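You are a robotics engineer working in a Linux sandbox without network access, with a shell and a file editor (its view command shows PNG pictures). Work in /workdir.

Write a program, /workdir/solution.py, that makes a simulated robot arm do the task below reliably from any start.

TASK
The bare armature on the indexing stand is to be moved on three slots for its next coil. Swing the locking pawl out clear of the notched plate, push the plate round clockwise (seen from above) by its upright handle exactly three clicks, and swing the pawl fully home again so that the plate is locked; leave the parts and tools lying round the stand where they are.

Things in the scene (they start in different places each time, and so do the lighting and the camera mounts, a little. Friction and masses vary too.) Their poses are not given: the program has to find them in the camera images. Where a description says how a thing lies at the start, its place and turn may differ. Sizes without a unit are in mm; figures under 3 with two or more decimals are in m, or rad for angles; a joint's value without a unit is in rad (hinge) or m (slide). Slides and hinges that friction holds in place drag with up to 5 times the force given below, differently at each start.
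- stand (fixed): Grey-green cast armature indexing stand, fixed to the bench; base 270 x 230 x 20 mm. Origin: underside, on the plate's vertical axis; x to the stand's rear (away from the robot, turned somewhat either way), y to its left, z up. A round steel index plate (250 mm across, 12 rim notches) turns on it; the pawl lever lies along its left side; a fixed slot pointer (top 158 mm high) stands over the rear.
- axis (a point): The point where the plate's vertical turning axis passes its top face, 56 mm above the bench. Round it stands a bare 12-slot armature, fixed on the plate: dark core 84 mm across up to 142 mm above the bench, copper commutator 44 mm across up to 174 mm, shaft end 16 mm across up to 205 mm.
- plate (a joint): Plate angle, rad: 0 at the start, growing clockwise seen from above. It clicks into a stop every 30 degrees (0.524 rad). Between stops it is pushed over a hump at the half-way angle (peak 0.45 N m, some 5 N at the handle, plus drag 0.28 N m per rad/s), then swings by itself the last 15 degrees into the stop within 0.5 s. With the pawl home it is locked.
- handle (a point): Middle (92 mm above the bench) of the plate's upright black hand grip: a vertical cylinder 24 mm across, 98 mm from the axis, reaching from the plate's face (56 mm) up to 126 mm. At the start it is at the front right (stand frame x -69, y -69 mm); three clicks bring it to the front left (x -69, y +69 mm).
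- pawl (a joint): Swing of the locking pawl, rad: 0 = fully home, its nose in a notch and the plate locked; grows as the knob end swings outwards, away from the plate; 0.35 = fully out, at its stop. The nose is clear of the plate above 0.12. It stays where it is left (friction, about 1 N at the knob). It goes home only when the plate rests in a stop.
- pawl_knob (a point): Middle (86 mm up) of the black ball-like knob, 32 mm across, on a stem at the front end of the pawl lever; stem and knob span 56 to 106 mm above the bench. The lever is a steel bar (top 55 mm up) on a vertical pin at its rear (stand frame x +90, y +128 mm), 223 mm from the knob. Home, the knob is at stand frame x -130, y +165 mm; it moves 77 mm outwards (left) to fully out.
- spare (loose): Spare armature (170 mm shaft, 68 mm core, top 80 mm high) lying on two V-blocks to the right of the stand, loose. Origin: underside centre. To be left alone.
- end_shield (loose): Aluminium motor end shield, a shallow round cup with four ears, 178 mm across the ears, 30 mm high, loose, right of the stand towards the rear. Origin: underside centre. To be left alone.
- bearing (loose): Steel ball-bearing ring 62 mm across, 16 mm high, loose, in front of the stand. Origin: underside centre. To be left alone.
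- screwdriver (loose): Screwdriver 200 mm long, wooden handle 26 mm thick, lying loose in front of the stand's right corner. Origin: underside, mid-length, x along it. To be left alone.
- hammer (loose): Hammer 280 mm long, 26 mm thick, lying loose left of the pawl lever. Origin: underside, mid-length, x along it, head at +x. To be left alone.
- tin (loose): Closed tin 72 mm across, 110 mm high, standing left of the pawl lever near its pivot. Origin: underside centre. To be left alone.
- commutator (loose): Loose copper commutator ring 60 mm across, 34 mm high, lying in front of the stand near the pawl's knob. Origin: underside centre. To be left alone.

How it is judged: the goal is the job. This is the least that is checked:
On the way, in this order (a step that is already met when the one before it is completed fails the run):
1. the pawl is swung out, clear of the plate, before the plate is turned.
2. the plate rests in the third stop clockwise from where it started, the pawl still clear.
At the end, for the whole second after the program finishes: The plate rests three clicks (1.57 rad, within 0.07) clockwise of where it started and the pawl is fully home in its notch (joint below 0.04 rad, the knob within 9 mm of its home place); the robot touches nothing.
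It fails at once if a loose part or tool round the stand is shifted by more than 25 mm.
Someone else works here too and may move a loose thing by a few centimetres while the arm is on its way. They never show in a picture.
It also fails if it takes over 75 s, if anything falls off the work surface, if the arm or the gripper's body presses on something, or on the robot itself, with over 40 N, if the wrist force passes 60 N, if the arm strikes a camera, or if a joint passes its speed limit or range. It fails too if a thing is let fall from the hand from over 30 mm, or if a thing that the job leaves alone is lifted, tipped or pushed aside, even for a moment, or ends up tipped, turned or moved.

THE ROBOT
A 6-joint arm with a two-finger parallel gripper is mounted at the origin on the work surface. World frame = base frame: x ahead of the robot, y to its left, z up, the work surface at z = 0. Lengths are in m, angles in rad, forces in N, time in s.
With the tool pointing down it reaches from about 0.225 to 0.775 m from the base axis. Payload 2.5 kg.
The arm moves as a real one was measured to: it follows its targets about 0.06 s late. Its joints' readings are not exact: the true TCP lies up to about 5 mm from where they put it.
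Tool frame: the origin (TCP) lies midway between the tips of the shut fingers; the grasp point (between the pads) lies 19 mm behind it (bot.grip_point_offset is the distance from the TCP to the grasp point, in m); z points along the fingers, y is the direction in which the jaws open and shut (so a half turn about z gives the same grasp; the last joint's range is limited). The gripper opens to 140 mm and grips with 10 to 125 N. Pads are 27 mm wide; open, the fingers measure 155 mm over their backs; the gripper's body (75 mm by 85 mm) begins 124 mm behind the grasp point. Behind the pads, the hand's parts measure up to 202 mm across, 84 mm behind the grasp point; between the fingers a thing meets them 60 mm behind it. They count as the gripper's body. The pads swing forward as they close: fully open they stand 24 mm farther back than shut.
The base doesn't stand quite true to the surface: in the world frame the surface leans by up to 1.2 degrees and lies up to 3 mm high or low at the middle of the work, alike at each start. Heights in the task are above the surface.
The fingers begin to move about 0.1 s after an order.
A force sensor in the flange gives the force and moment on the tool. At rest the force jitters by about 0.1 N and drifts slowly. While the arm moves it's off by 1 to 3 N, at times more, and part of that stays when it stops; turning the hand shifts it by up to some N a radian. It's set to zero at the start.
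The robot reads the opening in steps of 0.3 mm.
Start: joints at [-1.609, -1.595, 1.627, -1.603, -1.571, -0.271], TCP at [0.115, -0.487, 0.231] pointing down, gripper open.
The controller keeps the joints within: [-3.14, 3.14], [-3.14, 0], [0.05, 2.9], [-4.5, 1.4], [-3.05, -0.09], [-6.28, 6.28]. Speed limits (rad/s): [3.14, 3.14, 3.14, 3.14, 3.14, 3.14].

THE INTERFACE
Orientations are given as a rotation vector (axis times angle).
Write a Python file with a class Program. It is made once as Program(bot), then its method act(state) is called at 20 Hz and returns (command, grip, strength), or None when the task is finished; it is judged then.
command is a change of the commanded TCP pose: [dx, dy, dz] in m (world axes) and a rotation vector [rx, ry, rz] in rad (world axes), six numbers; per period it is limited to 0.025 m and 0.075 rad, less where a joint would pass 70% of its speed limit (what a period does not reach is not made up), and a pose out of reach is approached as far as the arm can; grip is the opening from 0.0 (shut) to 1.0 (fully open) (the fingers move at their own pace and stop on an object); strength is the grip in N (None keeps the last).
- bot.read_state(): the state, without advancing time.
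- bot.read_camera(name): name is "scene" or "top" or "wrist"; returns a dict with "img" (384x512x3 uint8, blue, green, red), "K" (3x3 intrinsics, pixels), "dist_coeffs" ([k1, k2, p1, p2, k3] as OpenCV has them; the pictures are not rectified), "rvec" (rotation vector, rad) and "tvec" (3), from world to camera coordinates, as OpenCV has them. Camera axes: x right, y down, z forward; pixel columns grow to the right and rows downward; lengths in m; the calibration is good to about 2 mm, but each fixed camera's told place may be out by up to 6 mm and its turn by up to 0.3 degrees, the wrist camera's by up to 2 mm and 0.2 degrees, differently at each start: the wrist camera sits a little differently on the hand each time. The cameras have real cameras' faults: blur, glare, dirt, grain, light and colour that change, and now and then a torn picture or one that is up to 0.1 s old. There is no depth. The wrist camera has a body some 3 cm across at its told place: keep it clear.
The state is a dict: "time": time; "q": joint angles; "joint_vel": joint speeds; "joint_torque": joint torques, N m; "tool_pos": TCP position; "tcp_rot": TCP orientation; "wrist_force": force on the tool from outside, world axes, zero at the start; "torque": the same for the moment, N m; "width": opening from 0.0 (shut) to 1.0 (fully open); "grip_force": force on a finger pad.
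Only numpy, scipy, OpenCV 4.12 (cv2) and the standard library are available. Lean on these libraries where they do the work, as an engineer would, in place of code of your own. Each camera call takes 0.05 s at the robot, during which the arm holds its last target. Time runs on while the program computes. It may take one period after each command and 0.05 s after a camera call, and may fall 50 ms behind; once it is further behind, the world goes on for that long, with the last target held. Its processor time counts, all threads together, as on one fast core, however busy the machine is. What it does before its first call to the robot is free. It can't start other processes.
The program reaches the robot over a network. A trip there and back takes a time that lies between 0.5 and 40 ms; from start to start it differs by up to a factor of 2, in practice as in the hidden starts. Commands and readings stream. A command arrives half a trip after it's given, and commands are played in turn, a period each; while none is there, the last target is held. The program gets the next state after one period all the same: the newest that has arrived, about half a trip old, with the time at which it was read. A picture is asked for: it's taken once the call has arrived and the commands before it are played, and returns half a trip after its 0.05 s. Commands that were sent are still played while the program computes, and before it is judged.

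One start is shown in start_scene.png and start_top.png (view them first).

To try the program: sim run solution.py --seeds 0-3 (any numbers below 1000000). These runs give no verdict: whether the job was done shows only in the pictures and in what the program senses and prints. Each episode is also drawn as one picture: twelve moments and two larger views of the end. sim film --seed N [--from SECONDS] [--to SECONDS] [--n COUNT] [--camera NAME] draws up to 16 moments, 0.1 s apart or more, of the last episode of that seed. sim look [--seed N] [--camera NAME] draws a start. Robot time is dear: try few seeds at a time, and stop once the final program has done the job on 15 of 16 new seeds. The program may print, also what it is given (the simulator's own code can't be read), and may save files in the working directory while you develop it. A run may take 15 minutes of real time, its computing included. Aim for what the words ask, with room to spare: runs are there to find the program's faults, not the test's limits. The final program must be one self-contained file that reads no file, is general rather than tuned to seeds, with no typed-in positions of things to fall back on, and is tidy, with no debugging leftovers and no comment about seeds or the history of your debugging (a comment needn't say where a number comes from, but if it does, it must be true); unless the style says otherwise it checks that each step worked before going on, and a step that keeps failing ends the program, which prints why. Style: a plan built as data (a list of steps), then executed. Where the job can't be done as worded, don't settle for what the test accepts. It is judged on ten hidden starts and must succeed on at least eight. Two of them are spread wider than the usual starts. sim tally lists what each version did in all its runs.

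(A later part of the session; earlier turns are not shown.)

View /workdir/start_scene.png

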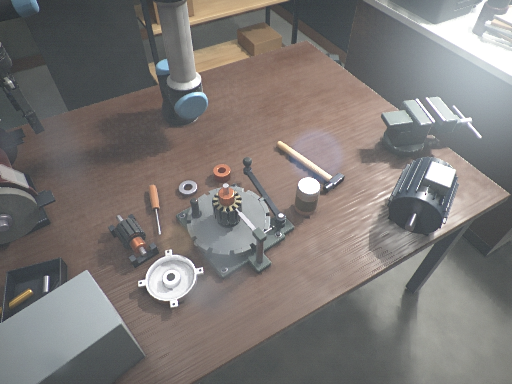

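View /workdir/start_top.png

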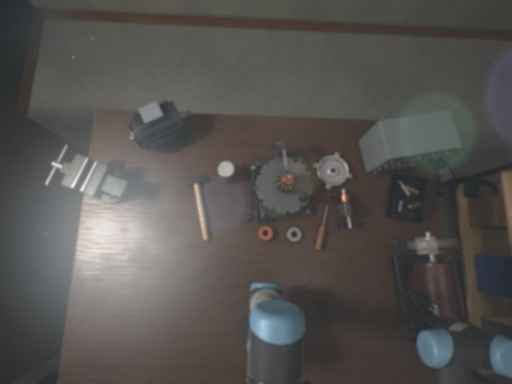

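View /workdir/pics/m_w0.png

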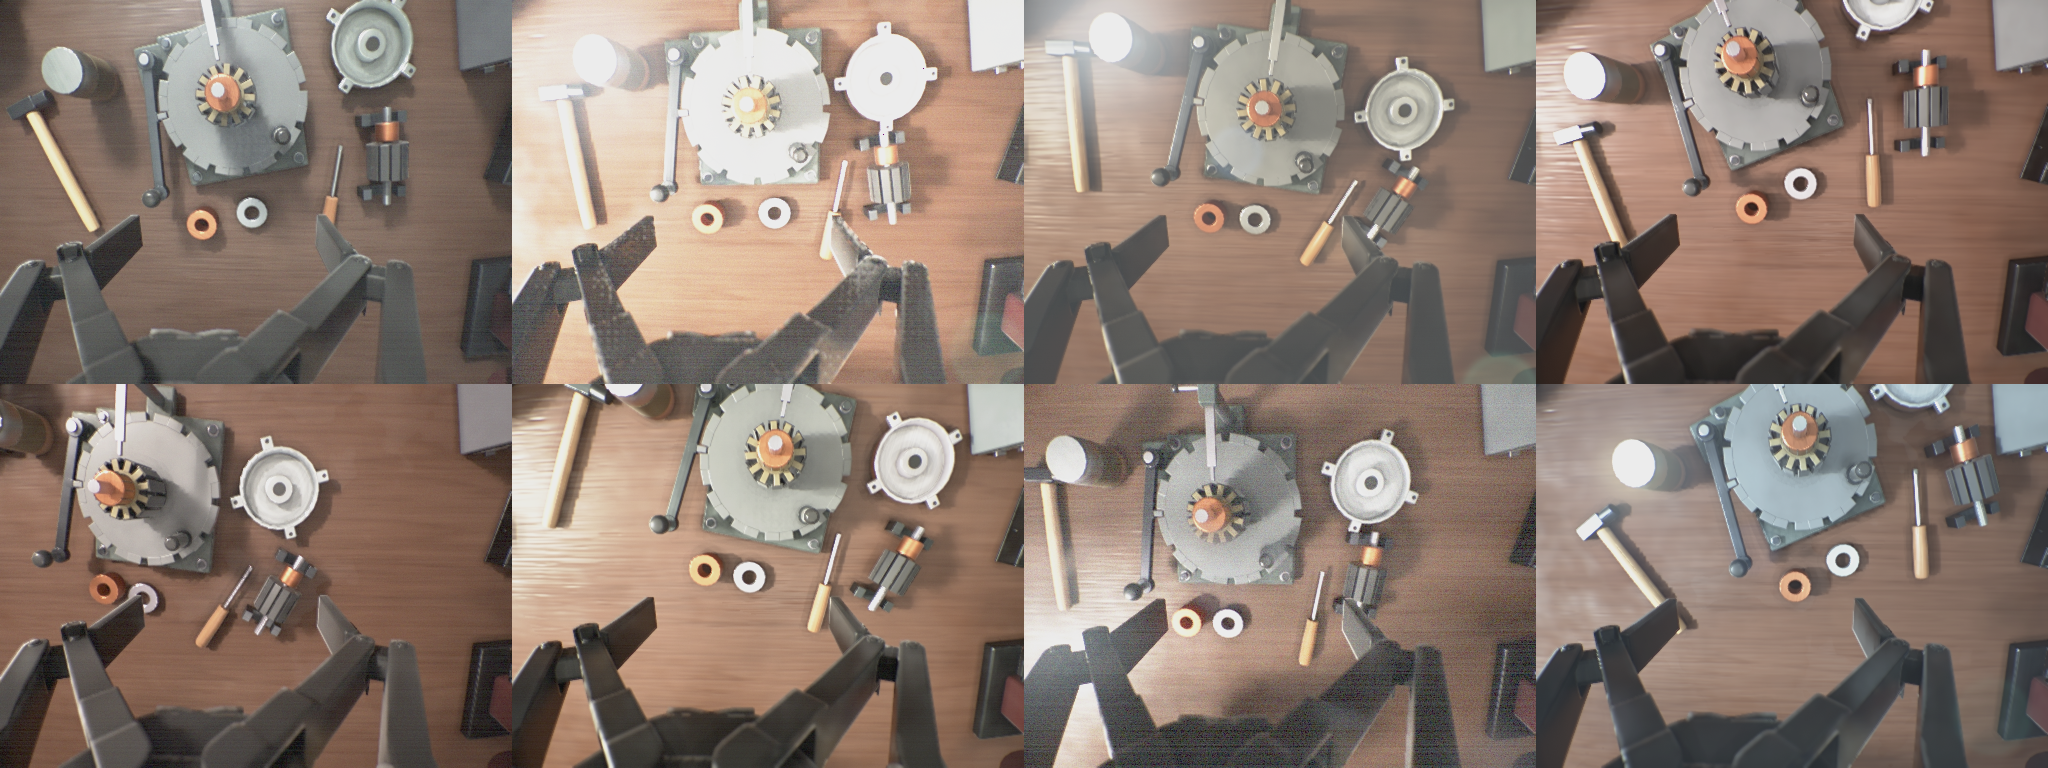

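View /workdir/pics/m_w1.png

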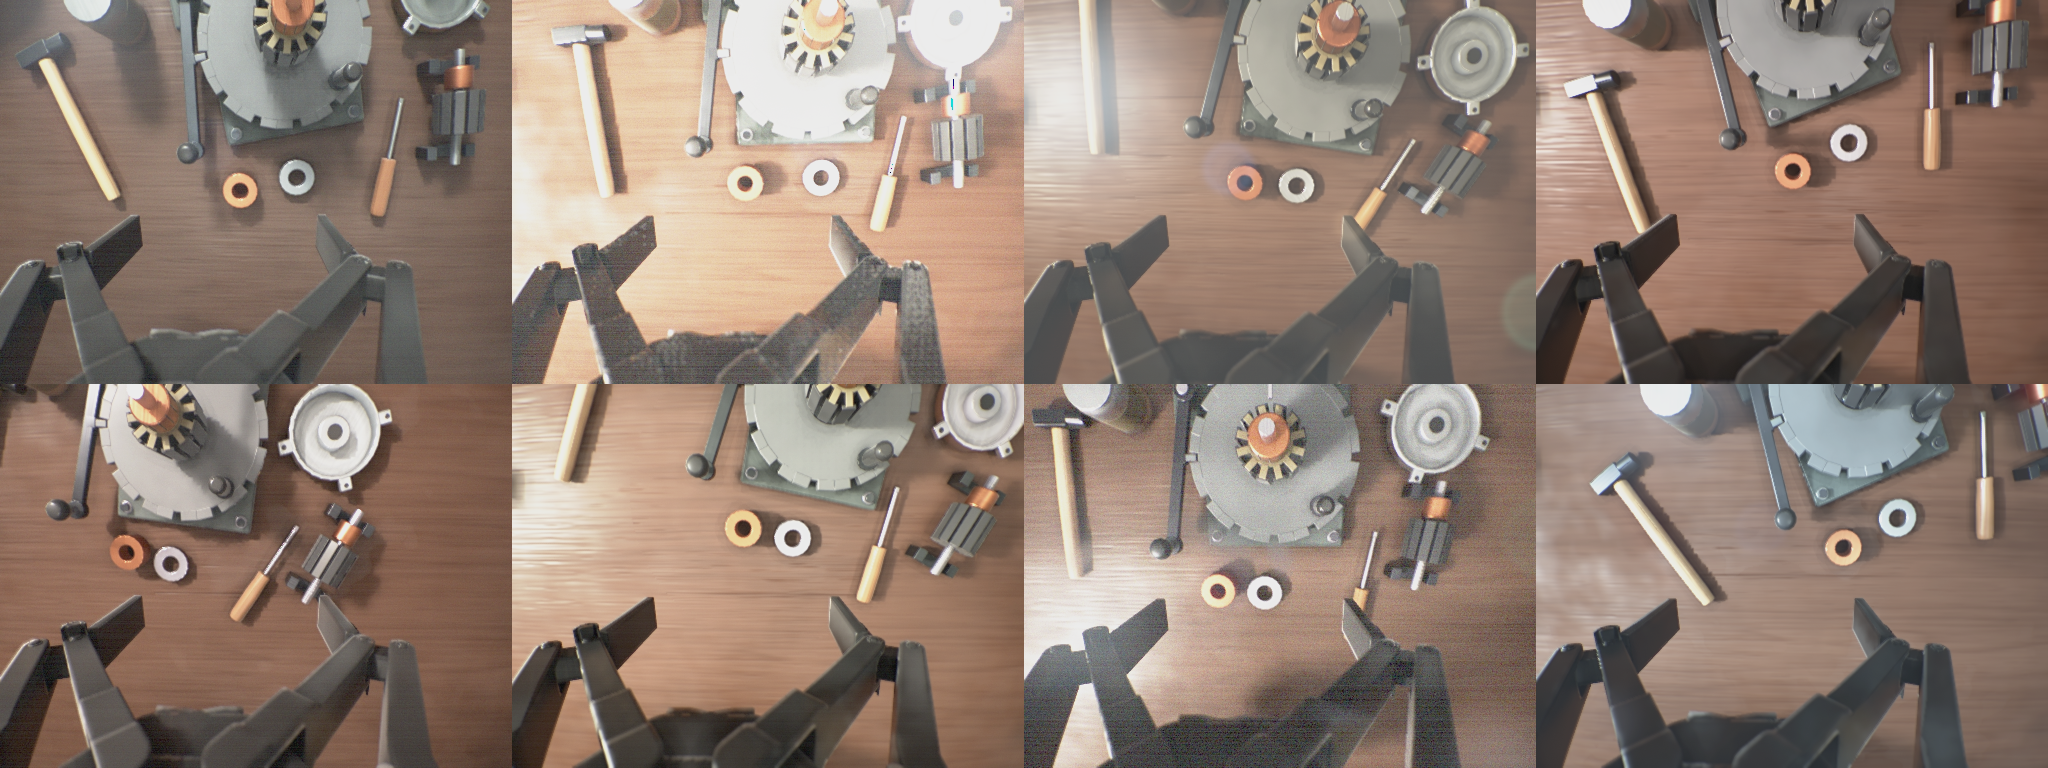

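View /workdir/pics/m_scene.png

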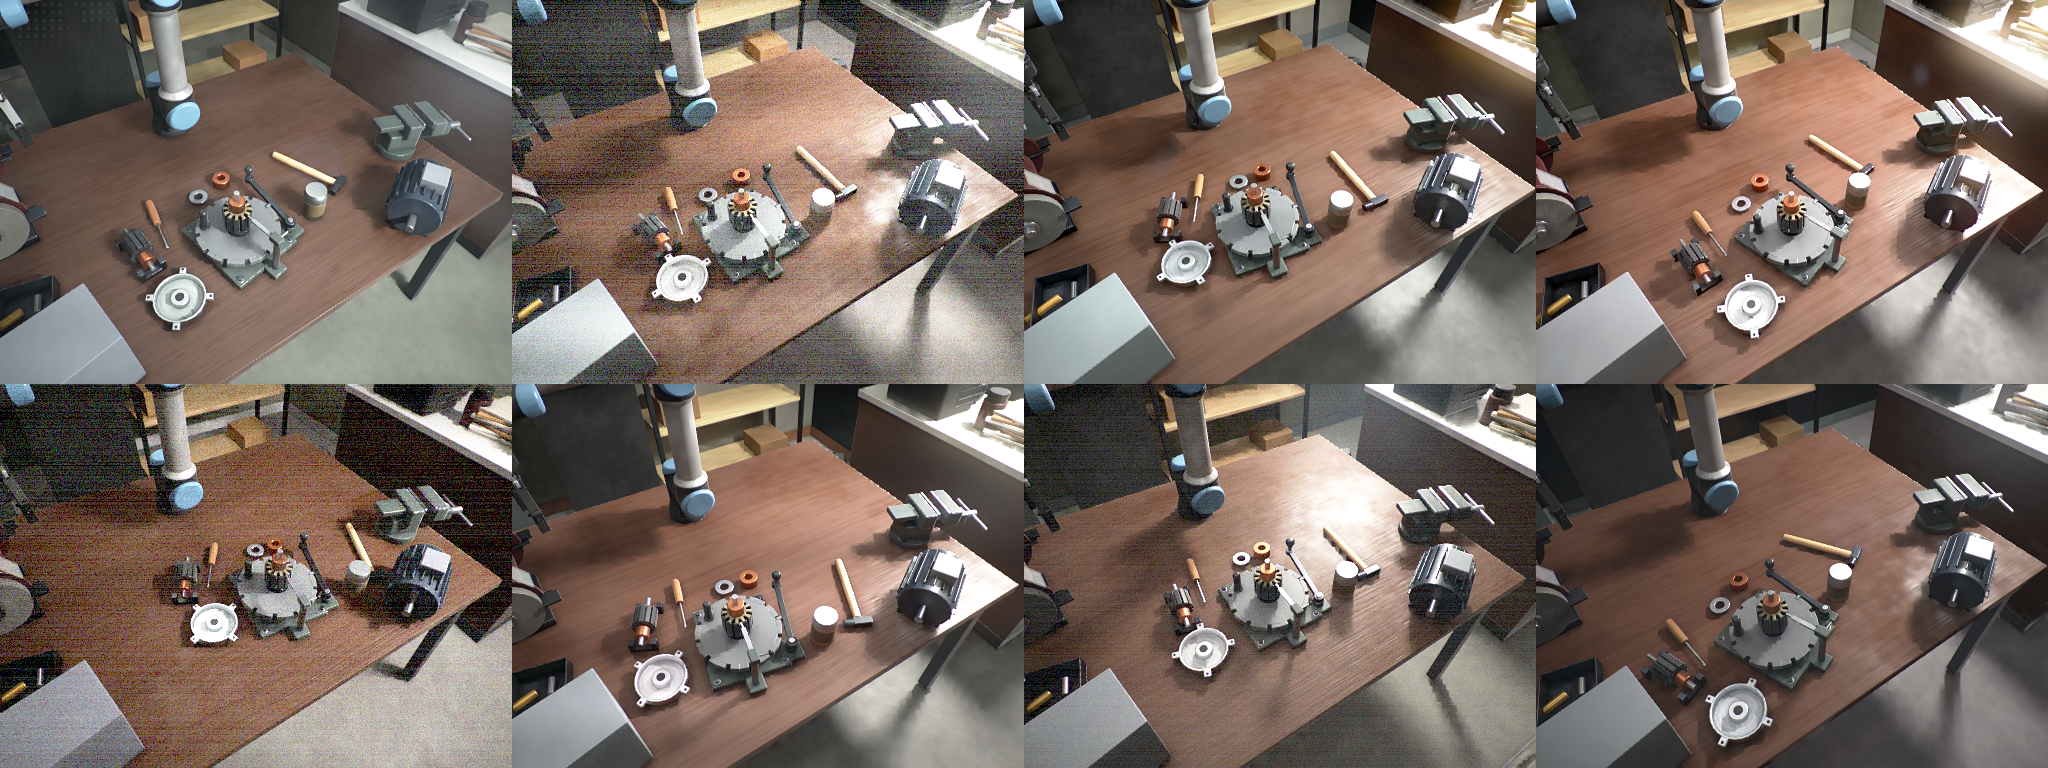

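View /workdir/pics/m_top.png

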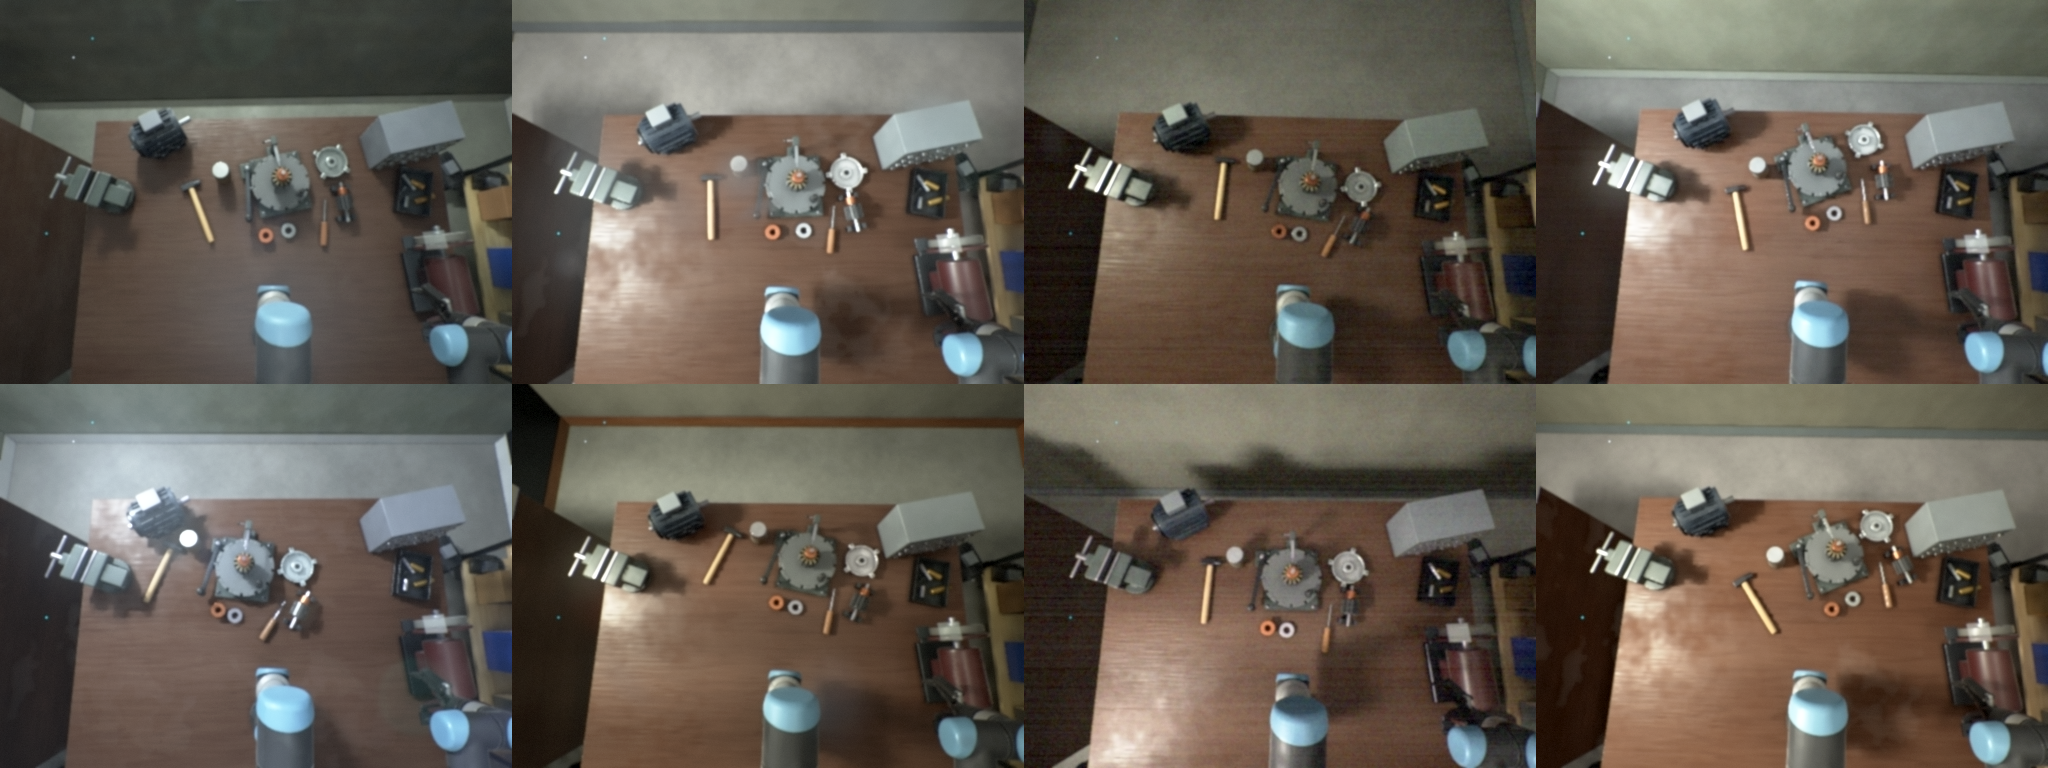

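```bash
cd /workdir; cat > dev/v.py <<'E'
import pickle,glob,cv2,numpy as np,time
D=[pickle.load(open(f,'rb')) for f in sorted(glob.glob('data/p1_*'))]
def proj(c,P):
    R=cv2.Rodrigues(np.array(c['rvec'],float))[0]
    q=P@R.T+np.array(c['tvec']); xy=q[...,:2]/q[...,2:]
    r2=(xy**2).sum(-1,keepdims=True);k=c['dist_coeffs']
    xy=xy*(1+k[0]*r2+k[1]*r2*r2)
    K=c['K'];return (xy*[K[0,0],K[1,1]]+K[:2,2]).astype(np.float32)
def rect(c,xs,ys,z):
    X,Y=np.meshgrid(xs,ys,indexing='ij');uv=proj(c,np.dstack([X,Y,X*0+z]))
    return cv2.remap(c['img'],uv,None,cv2.INTER_CUBIC,borderMode=cv2.BORDER_REPLICATE)
def ring(c,xs,ys):
    res=xs[1]-xs[0]
    g=np.log(rect(c,xs,ys,.056)[...,:2].mean(-1).astype(np.float32)+20)
    g=cv2.GaussianBlur(g,(0,0),1)
    gx=cv2.Sobel(g,cv2.CV_32F,0,1)/8;gy=cv2.Sobel(g,cv2.CV_32F,1,0)/8
    m=np.hypot(gx,gy)+0.02
    n=int(.135/res);a=np.arange(-n,n+1)*res;X,Y=np.meshgrid(a,a,indexing='ij');r=np.hypot(X,Y)+1e-9
    w=np.exp(-.5*((r-.125)/res)**2);w/=w.sum()
    return -(cv2.filter2D(gx/m,-1,(w*X/r).astype('f4'))+cv2.filter2D(gy/m,-1,(w*Y/r).astype('f4')))
if __name__=='__main__':
  out=[]
  for d in D:
    xs=np.arange(.2,.95,.004);ys=np.arange(-.5,.5,.004)
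    for k in ('top','scene','w0'):
        s=ring(d[k],xs,ys);i,j=np.unravel_index(s.argmax(),s.shape);b=s.max()
        s[max(i-8,0):i+9,j-8:j+9]=0
        print(k,'%.3f %.3f %.2f %.2f'%(xs[i],ys[j],b,s.max()),end=' | ')
    print()
    a=np.arange(.2,-.2,-.0005);out.append(rect(d['w0'],xs[i]+a,ys[j]+a+.02,.056))
  cv2.imwrite('pics/r.png',np.vstack([np.hstack(out[0:2]),np.hstack([out[2],out[6]])]))
E
python3 dev/v.py
```

View /workdir/pics/r.png

```text
top 0.616 -0.048 0.67 0.24 | scene 0.624 -0.064 0.56 0.36 | w0 0.620 -0.064 0.60 0.29 | 
top 0.612 -0.072 0.73 0.28 | scene 0.596 -0.072 0.60 0.34 | w0 0.608 -0.080 0.58 0.29 | 
top 0.608 -0.076 0.75 0.29 | scene 0.600 -0.072 0.57 0.40 | w0 0.604 -0.084 0.61 0.29 | 
top 0.664 -0.036 0.73 0.30 | scene 0.660 -0.036 0.59 0.38 | w0 0.664 -0.040 0.54 0.30 | 
top 0.604 0.092 0.73 0.29 | scene 0.604 0.088 0.61 0.38 | w0 0.612 0.080 0.61 0.29 | 
top 0.648 -0.104 0.74 0.28 | scene 0.640 -0.108 0.61 0.32 | w0 0.656 -0.116 0.59 0.36 | 
top 0.572 -0.004 0.72 0.27 | scene 0.572 -0.008 0.49 0.32 | w0 0.576 -0.016 0.59 0.31 | 
top 0.672 -0.108 0.73 0.33 | scene 0.664 -0.104 0.63 0.30 | w0 0.672 -0.116 0.55 0.30 |
```

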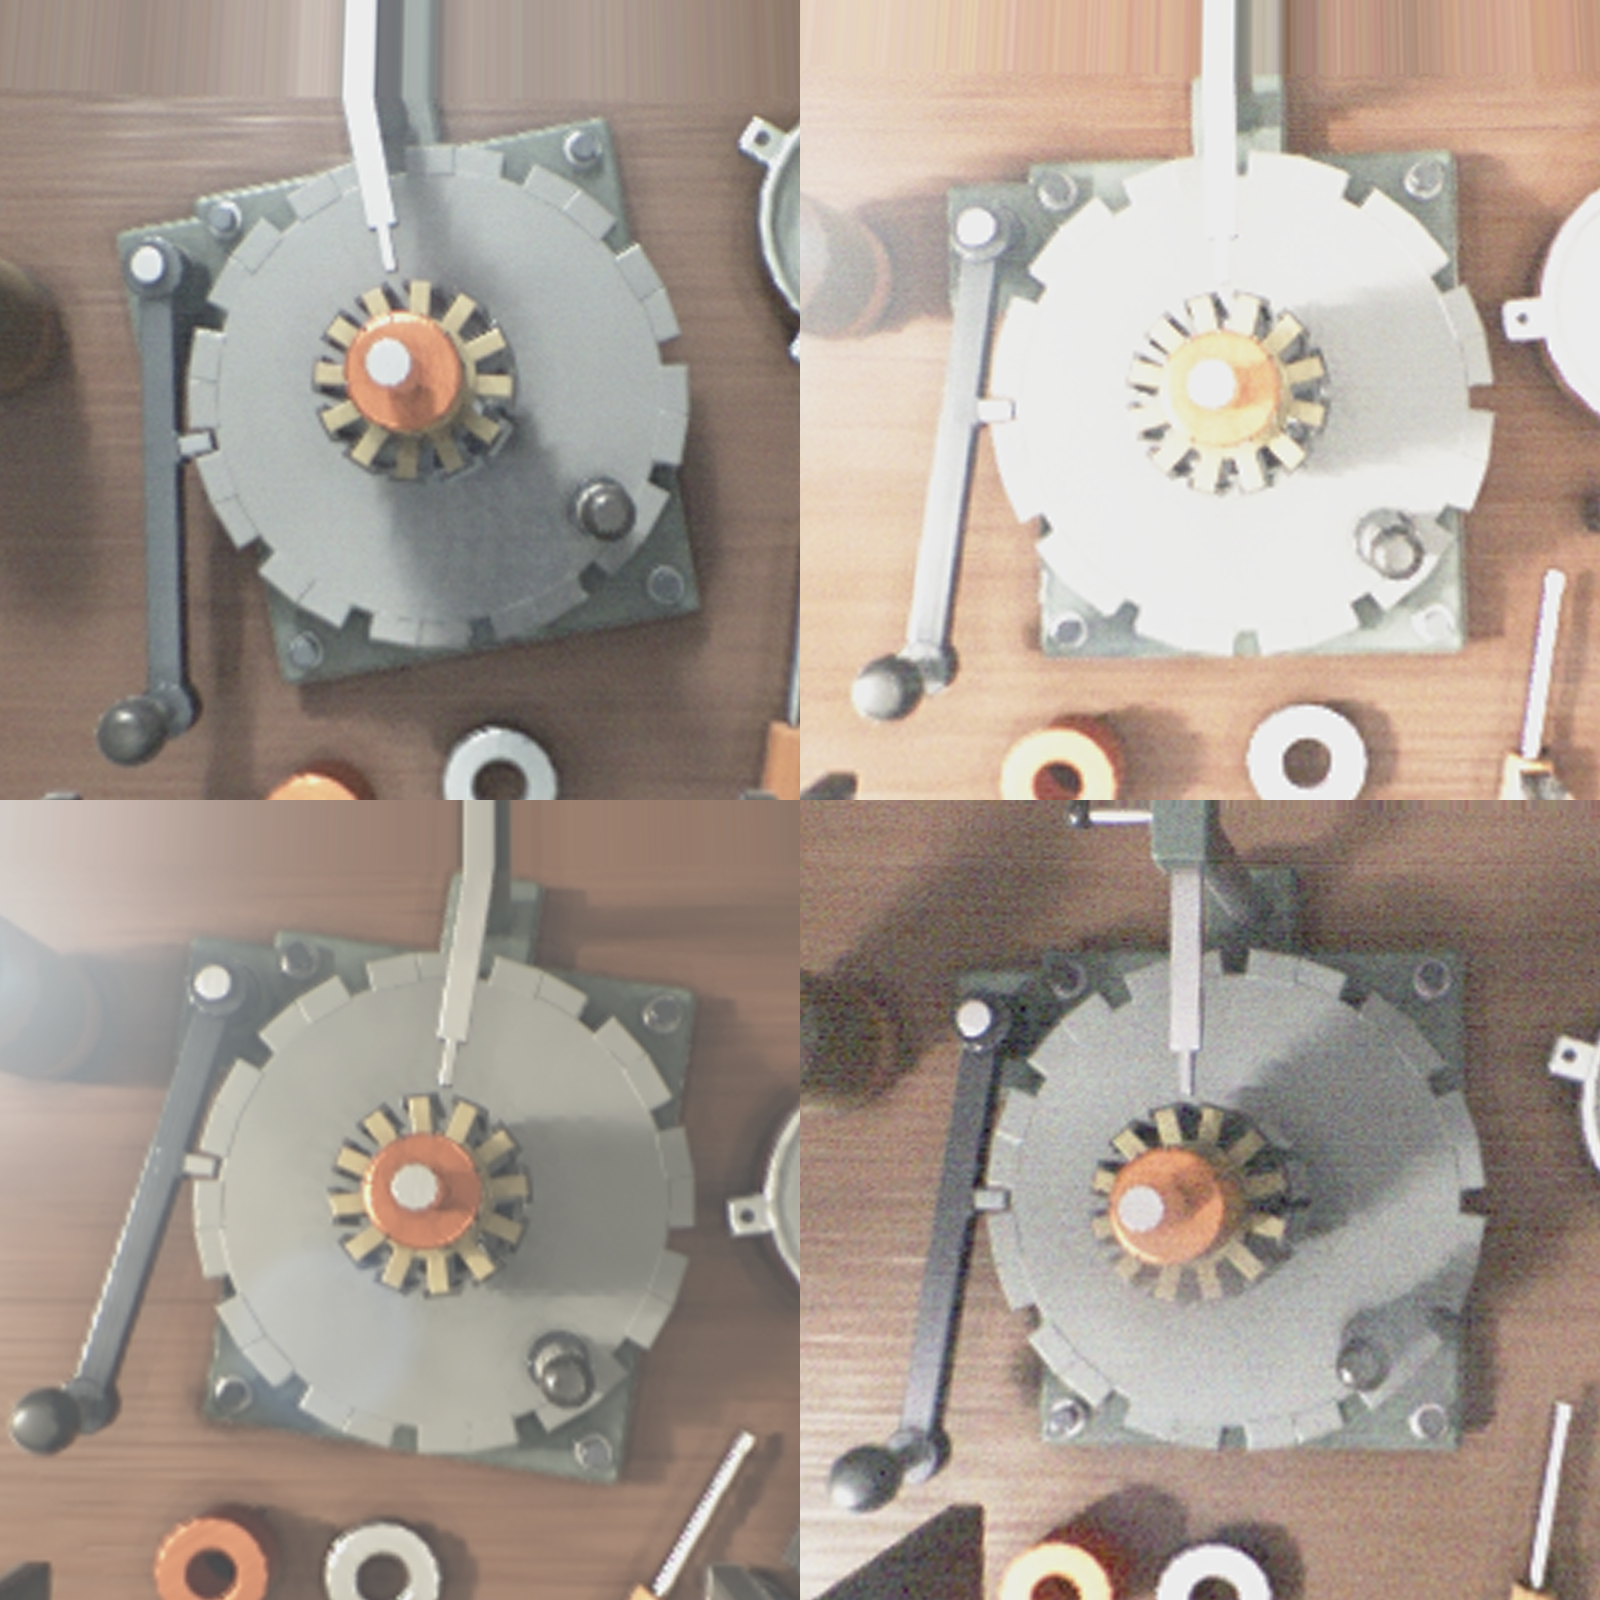

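```bash
cd /workdir; cat > dev/vision.py <<'E'
from dataclasses import dataclass, replace

import cv2
import numpy as np
from scipy.ndimage import map_coordinates
from scipy.optimize import minimize
from scipy.spatial.transform import Rotation

# ---------------------------------------------------------------- the stand (m, rad; stand frame)
CLICK = np.pi / 6
CLICKS = 3
PLATE_RADIUS, PLATE_TOP = 0.125, 0.056
NOTCH_WIDTH, NOTCH_DEPTH = 0.012, 0.012
BASE_HALF_X, BASE_HALF_Y, BASE_TOP = 0.135, 0.115, 0.020
HANDLE_ORBIT, HANDLE_BEARING = 0.098, 1.25 * np.pi
HANDLE_WIDTH, HANDLE_TOP = 0.024, 0.126
PIVOT, KNOB_HOME = np.array([0.090, 0.128]), np.array([-0.130, 0.165])
LEVER_LENGTH = np.linalg.norm(KNOB_HOME - PIVOT)
LEVER_BEARING = np.arctan2(*(KNOB_HOME - PIVOT)[::-1])
LEVER_WIDTH, LEVER_TOP = 0.016, 0.055
KNOB_WIDTH, KNOB_CENTRE = 0.032, 0.090
ARMATURE_DISCS = ((0.022, 0.174), (0.008, 0.205))  # radius, height


def polar(radius, bearing, z=0.0):
    """Points (..., 3) from cylindrical coordinates."""
    return np.stack(np.broadcast_arrays(radius * np.cos(bearing), radius * np.sin(bearing), z), -1)


@dataclass(frozen=True)
class Stand:
    """Pose of the stand in the world."""
    x: float
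    y: float
    z: float
    yaw: float

    def turn(self):
        c, s = np.cos(self.yaw), np.sin(self.yaw)
        return np.array([[c, -s, 0], [s, c, 0], [0, 0, 1]])

    def to_world(self, points):
        return points @ self.turn().T + [self.x, self.y, self.z]

    def from_world(self, points):
        return (points - [self.x, self.y, self.z]) @ self.turn()


def handle_at(plate, z):
    return polar(HANDLE_ORBIT, HANDLE_BEARING - plate, z)


def lever_at(pawl, z, reach=LEVER_LENGTH):
    return np.r_[PIVOT, 0] + polar(reach, LEVER_BEARING - pawl, z)


# An outline is an array (n, 2, 3) of short edge pieces in the stand frame.
def pieces(points):
    return np.stack([points[:-1], points[1:]], 1)


def line(start, end, n):
    return pieces(np.linspace(start, end, n + 1))


def ring(centre, radius, n):
    return pieces(centre + polar(radius, np.linspace(0, 2 * np.pi, n + 1)))


def notch_outline(plate):
    half = NOTCH_WIDTH / 2
    outline = []
    for bearing in np.arange(12) * CLICK - plate:
        mouth, floor = polar(np.array([PLATE_RADIUS, PLATE_RADIUS - NOTCH_DEPTH]), bearing, PLATE_TOP)
        side = polar(half, bearing + np.pi / 2)
        outline += [line(mouth + side, floor + side, 3), line(mouth - side, floor - side, 3),
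                    line(floor + side, floor - side, 2)]
    return np.concatenate(outline)


def fixed_outline():
    """Edges that look the same in every stop: rim, notches, base and armature."""
    gap = NOTCH_WIDTH / PLATE_RADIUS * 0.7
    rim = [pieces(polar(PLATE_RADIUS, k * CLICK + np.linspace(gap, CLICK - gap, 11), PLATE_TOP))
           for k in range(12)]
    corner = lambda sx, sy: [sx * BASE_HALF_X, sy * BASE_HALF_Y, BASE_TOP]
    base = [line(corner(-1, sy), corner(-1, sy * 0.5), 6) for sy in (-1, 1)]
    base += [line(corner(sx, -1), corner(sx * 0.6, -1), 6) for sx in (-1, 1)]
    discs = [ring([0, 0, z], radius, 16) for radius, z in ARMATURE_DISCS]
    return np.concatenate(rim + base + discs + [notch_outline(0.0)])


def pawl_outline(pawl, eye):
    """Lever sides and the knob's silhouette as seen from the point eye."""
    start, end = lever_at(pawl, LEVER_TOP, 0.03), lever_at(pawl, LEVER_TOP, 0.20)
    side = polar(LEVER_WIDTH / 2, LEVER_BEARING - pawl + np.pi / 2)
    knob = lever_at(pawl, KNOB_CENTRE)
    facing = Rotation.align_vectors([eye - knob], [[0, 0, 1]])[0].as_matrix()
    return np.concatenate([line(start + side, end + side, 25), line(start - side, end - side, 25),
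                           knob + ring(np.zeros(3), KNOB_WIDTH / 2, 36) @ facing.T])


def handle_outline(plate):
    return np.concatenate([ring(handle_at(plate, z), HANDLE_WIDTH / 2, 20) for z in (PLATE_TOP, HANDLE_TOP)])


# ---------------------------------------------------------------- seeing
class View:
    """The median of a few pictures from a camera at rest, with its calibration."""

    def __init__(self, shots):
        shot = shots[-1]
        self.image = np.median([s["img"] for s in shots], axis=0).astype(np.float32)
        self.K = np.asarray(shot["K"], float)
        self.k1, self.k2 = np.ravel(shot["dist_coeffs"])[:2]
        self.R = Rotation.from_rotvec(np.ravel(shot["rvec"])).as_matrix()
        self.t = np.ravel(shot["tvec"])
        self.eye = -self.R.T @ self.t
        self.edges = self._edge_field()

    def _edge_field(self):
        """Colour edges as doubled-angle vectors, scaled by the contrast round them."""
        smooth = cv2.GaussianBlur(self.image, (0, 0), 0.8)
        gx, gy = (cv2.Sobel(smooth, cv2.CV_32F, *d, scale=1 / 8) for d in ((1, 0), (0, 1)))
        xx, yy, xy = (gx * gx).sum(2), (gy * gy).sum(2), (gx * gy).sum(2)
        energy = xx + yy + 1e-3
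        scale = np.sqrt(energy * (cv2.GaussianBlur(energy, (0, 0), 3) + 25))
        return (xx - yy) / scale, 2 * xy / scale

    def project(self, points):
        local = points @ self.R.T + self.t
        xy = local[..., :2] / local[..., 2:]
        r2 = (xy ** 2).sum(-1, keepdims=True)
        return xy * (1 + self.k1 * r2 + self.k2 * r2 ** 2) * self.K.diagonal()[:2] + self.K[:2, 2]

    def match(self, stand, outline):
        """How well the picture's edges follow an outline: about 0 by chance, about 1 when they do."""
        pixels = self.project(stand.to_world(outline))
        du, dv = (pixels[:, 1] - pixels[:, 0]).T
        where = pixels.mean(1).T[::-1]
        c, s = (map_coordinates(field, where, order=1) for field in self.edges)
        return float(np.mean((c * (dv * dv - du * du) - s * 2 * du * dv) / (du * du + dv * dv + 1e-9)))

    def rim_map(self, xs, ys):
        """For each grid point, the evidence of a bright plate-sized disc centred there."""
        cell = xs[1] - xs[0]
        grid = np.stack(np.broadcast_arrays(xs[:, None], ys[None, :], PLATE_TOP), -1)
        grey = np.log(self.image[..., :2].mean(2) + 20)
        flat = cv2.remap(grey, self.project(grid).astype(np.float32), None, cv2.INTER_LINEAR,
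                         borderMode=cv2.BORDER_REPLICATE)
        gx, gy = np.gradient(cv2.GaussianBlur(flat, (0, 0), 1))
        norm = np.hypot(gx, gy) + 0.02
        n = int(PLATE_RADIUS / cell) + 3
        dx, dy = np.mgrid[-n:n + 1, -n:n + 1] * cell
        radius = np.hypot(dx, dy) + 1e-9
        band = np.exp(-0.5 * ((radius - PLATE_RADIUS) / cell) ** 2)
        band /= band.sum()
        return -sum(cv2.filter2D(g / norm, -1, band * d / radius) for g, d in ((gx, dx), (gy, dy)))


def find_rim(views, xs, ys):
    """Centre of the plate on the grid xs by ys, and the evidence for it."""
    evidence = np.mean([view.rim_map(xs, ys) for view in views], axis=0)
    i, j = np.unravel_index(evidence.argmax(), evidence.shape)
    return xs[i], ys[j], evidence[i, j]


def best_of(candidates, score):
    scores = [score(c) for c in candidates]
    best = int(np.argmax(scores))
    return candidates[best], scores[best]


def fit_stand(view, near):
    """Pose of the stand, pawl home, from a wrist view, and how well it matches."""
    span = np.arange(-0.2, 0.2, 0.002)
    x, y, _ = find_rim([view], near.x + span, near.y + span)
    stand = Stand(x, y, 0.0, 0.0)
    fixed = fixed_outline()

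    def whole(pose):
        return np.concatenate([fixed, pawl_outline(0.0, pose.from_world(view.eye))])

    outline = whole(stand)
    stand, _ = best_of([replace(stand, yaw=yaw) for yaw in np.arange(-1.2, 1.2, 0.01)],
                       lambda pose: view.match(pose, outline))
    for _ in range(2):
        outline = whole(stand)
        start = np.array([stand.x, stand.y, stand.z, stand.yaw])
        simplex = np.vstack([start, start + np.diag([0.002, 0.002, 0.005, 0.015])])
        fit = minimize(lambda v: -view.match(Stand(*v), outline), start, method="Nelder-Mead",
                       options=dict(initial_simplex=simplex, xatol=1e-4, fatol=1e-3, maxfev=300))
        stand = Stand(*fit.x)
    return stand, -fit.fun


def read_pawl(view, stand):
    eye = stand.from_world(view.eye)
    return best_of(np.arange(-0.04, 0.40, 0.004), lambda a: view.match(stand, pawl_outline(a, eye)))


def read_plate(view, stand):
    """Plate angle: the notches give it within a click, the handle tells which click."""
    phase, _ = best_of(np.arange(-CLICK / 2, CLICK / 2, 0.005), lambda a: view.match(stand, notch_outline(a)))
    return best_of(phase + np.arange(-2, 7) * CLICK, lambda a: view.match(stand, handle_outline(a)))
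E
cat > dev/t.py <<'E'
import sys;sys.path.insert(0,'dev')
from vision import *
import pickle,glob,time
D=[pickle.load(open(f,'rb')) for f in sorted(glob.glob('data/p1_*'))]
out=[]
for d in D:
    t=time.time()
    x,y,e=find_rim([View([d['top']]),View([d['scene']])],np.arange(.2,.95,.004),np.arange(-.55,.55,.004))
    for k in ('w0','w1'):
        v=View([d[k]]);s,m=fit_stand(v,Stand(x,y,0,0))
        print(k,np.round([x,y,e,s.x,s.y,s.z,s.yaw,m],4),np.round(read_pawl(v,s),3),np.round(read_plate(v,s),3),np.round([v.match(s,handle_outline(a*CLICK)) for a in range(-2,7)],2),'%.2f'%(time.time()-t))
        if k=='w0':
            im=cv2.resize(d[k]['img'],None,fx=3,fy=3,interpolation=cv2.INTER_CUBIC)
            o=np.concatenate([fixed_outline(),pawl_outline(0,s.from_world(v.eye)),handle_outline(0)])
            for p in v.project(s.to_world(o)).mean(1): cv2.circle(im,tuple(np.round((p*3+1)*8).astype(int)),9,(0,0,255),-1,cv2.LINE_AA,3)
            u=int(v.project(np.array([s.x,s.y,.056]))[0]*3);u=max(u-400,0)
            out.append(im[:700,u:u+700])
cv2.imwrite('pics/r.png',np.vstack([np.hstack(out[0:3]),np.hstack([out[4],out[6],out[7]])]))
E
python3 dev/t.py
```

View /workdir/pics/r.png

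```text
w0 [ 6.200e-01 -5.800e-02  5.191e-01  6.223e-01 -6.260e-02  1.000e-04
  1.896e-01  1.113e+00] [-0.004  1.036] [0.003 0.422] [0.22 0.03 0.38 0.01 0.03 0.22 0.12 0.05 0.03] 0.34
w1 [ 0.62   -0.058   0.5191  0.6222 -0.0626  0.0018  0.1867  0.8559] [-0.     1.158] [-0.002  0.127] [ 0.02 -0.03  0.13  0.01 -0.07  0.02  0.02  0.11 -0.  ] 0.60
w0 [ 0.6    -0.07    0.5948  0.6064 -0.0809  0.0023  0.0245  1.1448] [-0.004  1.247] [-0.002  0.299] [ 0.17  0.02  0.3   0.07  0.13  0.07 -0.03  0.07 -0.05] 0.31
w1 [ 0.6    -0.07    0.5948  0.6065 -0.0806  0.0032  0.0236  0.8141] [-0.     1.197] [0.003 0.262] [ 0.04 -0.1   0.21 -0.    0.    0.02 -0.01 -0.01  0.  ] 0.58
w0 [ 6.0400e-01 -7.4000e-02  6.4610e-01  6.0260e-01 -8.5400e-02  6.0000e-04
 -1.5490e-01  1.1808e+00] [-0.     1.117] [-0.002  0.305] [ 0.14  0.08  0.32  0.12  0.23  0.03 -0.02  0.02 -0.06] 0.32
w1 [ 0.604  -0.074   0.6461  0.6027 -0.0852  0.002  -0.1547  0.8093] [-0.004  0.892] [0.003 0.227] [ 0.04  0.02  0.16  0.07  0.03  0.14  0.05  0.03 -0.  ] 0.59
w0 [ 6.640e-01 -3.800e-02  6.589e-01  6.648e-01 -4.040e-02  6.000e-04
  3.788e-01  1.088e+00] [-0.     1.137] [-0.002  0.445] [ 0.02  0.08  0.46 -0.07  0.01 -0.07  0.01  0.06  0.16] 0.33
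w1 [ 0.664  -0.038   0.6589  0.6648 -0.0404  0.0025  0.3751  0.7389] [-0.     1.047] [-0.002  0.194] [0.   0.01 0.2  0.03 0.01 0.02 0.15 0.07 0.  ] 0.59
w0 [ 0.604   0.09    0.6609  0.6109  0.0862 -0.0066 -0.1301  1.0398] [-0.008  1.024] [-0.002  0.536] [-0.03  0.07  0.53  0.02  0.17  0.11  0.01 -0.01  0.16] 0.33
w1 [ 0.604   0.09    0.6609  0.611   0.0853 -0.0056 -0.1327  0.9182] [-0.004  1.196] [0.003 0.257] [ 0.1   0.09  0.23  0.03 -0.07  0.11  0.18  0.11  0.  ] 0.59
w0 [ 6.4400e-01 -1.0600e-01  6.4370e-01  6.5410e-01 -1.1380e-01  3.0000e-04
 -1.9780e-01  1.1105e+00] [-0.     1.121] [-0.002  0.485] [ 0.12  0.11  0.49  0.04 -0.04  0.07  0.21  0.24 -0.06] 0.29
w1 [ 0.644  -0.106   0.6437  0.654  -0.1129  0.0017 -0.1968  0.657 ] [-0.004  0.798] [0.003 0.21 ] [0.04 0.1  0.16 0.03 0.01 0.08 0.05 0.   0.  ] 0.53
w0 [ 0.572  -0.006   0.6042  0.5759 -0.013  -0.0015 -0.0037  1.0825] [-0.004  1.019] [0.003 0.344] [-0.02  0.01  0.32  0.16 -0.05  0.16  0.04 -0.15 -0.07] 0.33
w1 [ 5.720e-01 -6.000e-03  6.042e-01  5.763e-01 -1.320e-02 -3.000e-04
 -3.400e-03  9.460e-01] [-0.004  1.058] [-0.002  0.406] [-0.13  0.1   0.4   0.06  0.09  0.06 -0.02  0.08  0.01] 0.61
w0 [ 0.668  -0.106   0.6366  0.6728 -0.1141  0.0034  0.4051  1.0183] [0.004 1.175] [-0.002  0.509] [-0.03  0.01  0.51 -0.   -0.02  0.06  0.04  0.14  0.04] 0.34
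w1 [ 0.668  -0.106   0.6366  0.6727 -0.1129  0.0052  0.4045  0.6923] [-0.     1.071] [-0.002  0.068] [ 0.    0.    0.08 -0.15 -0.01  0.05  0.05  0.05  0.  ] 0.59
```

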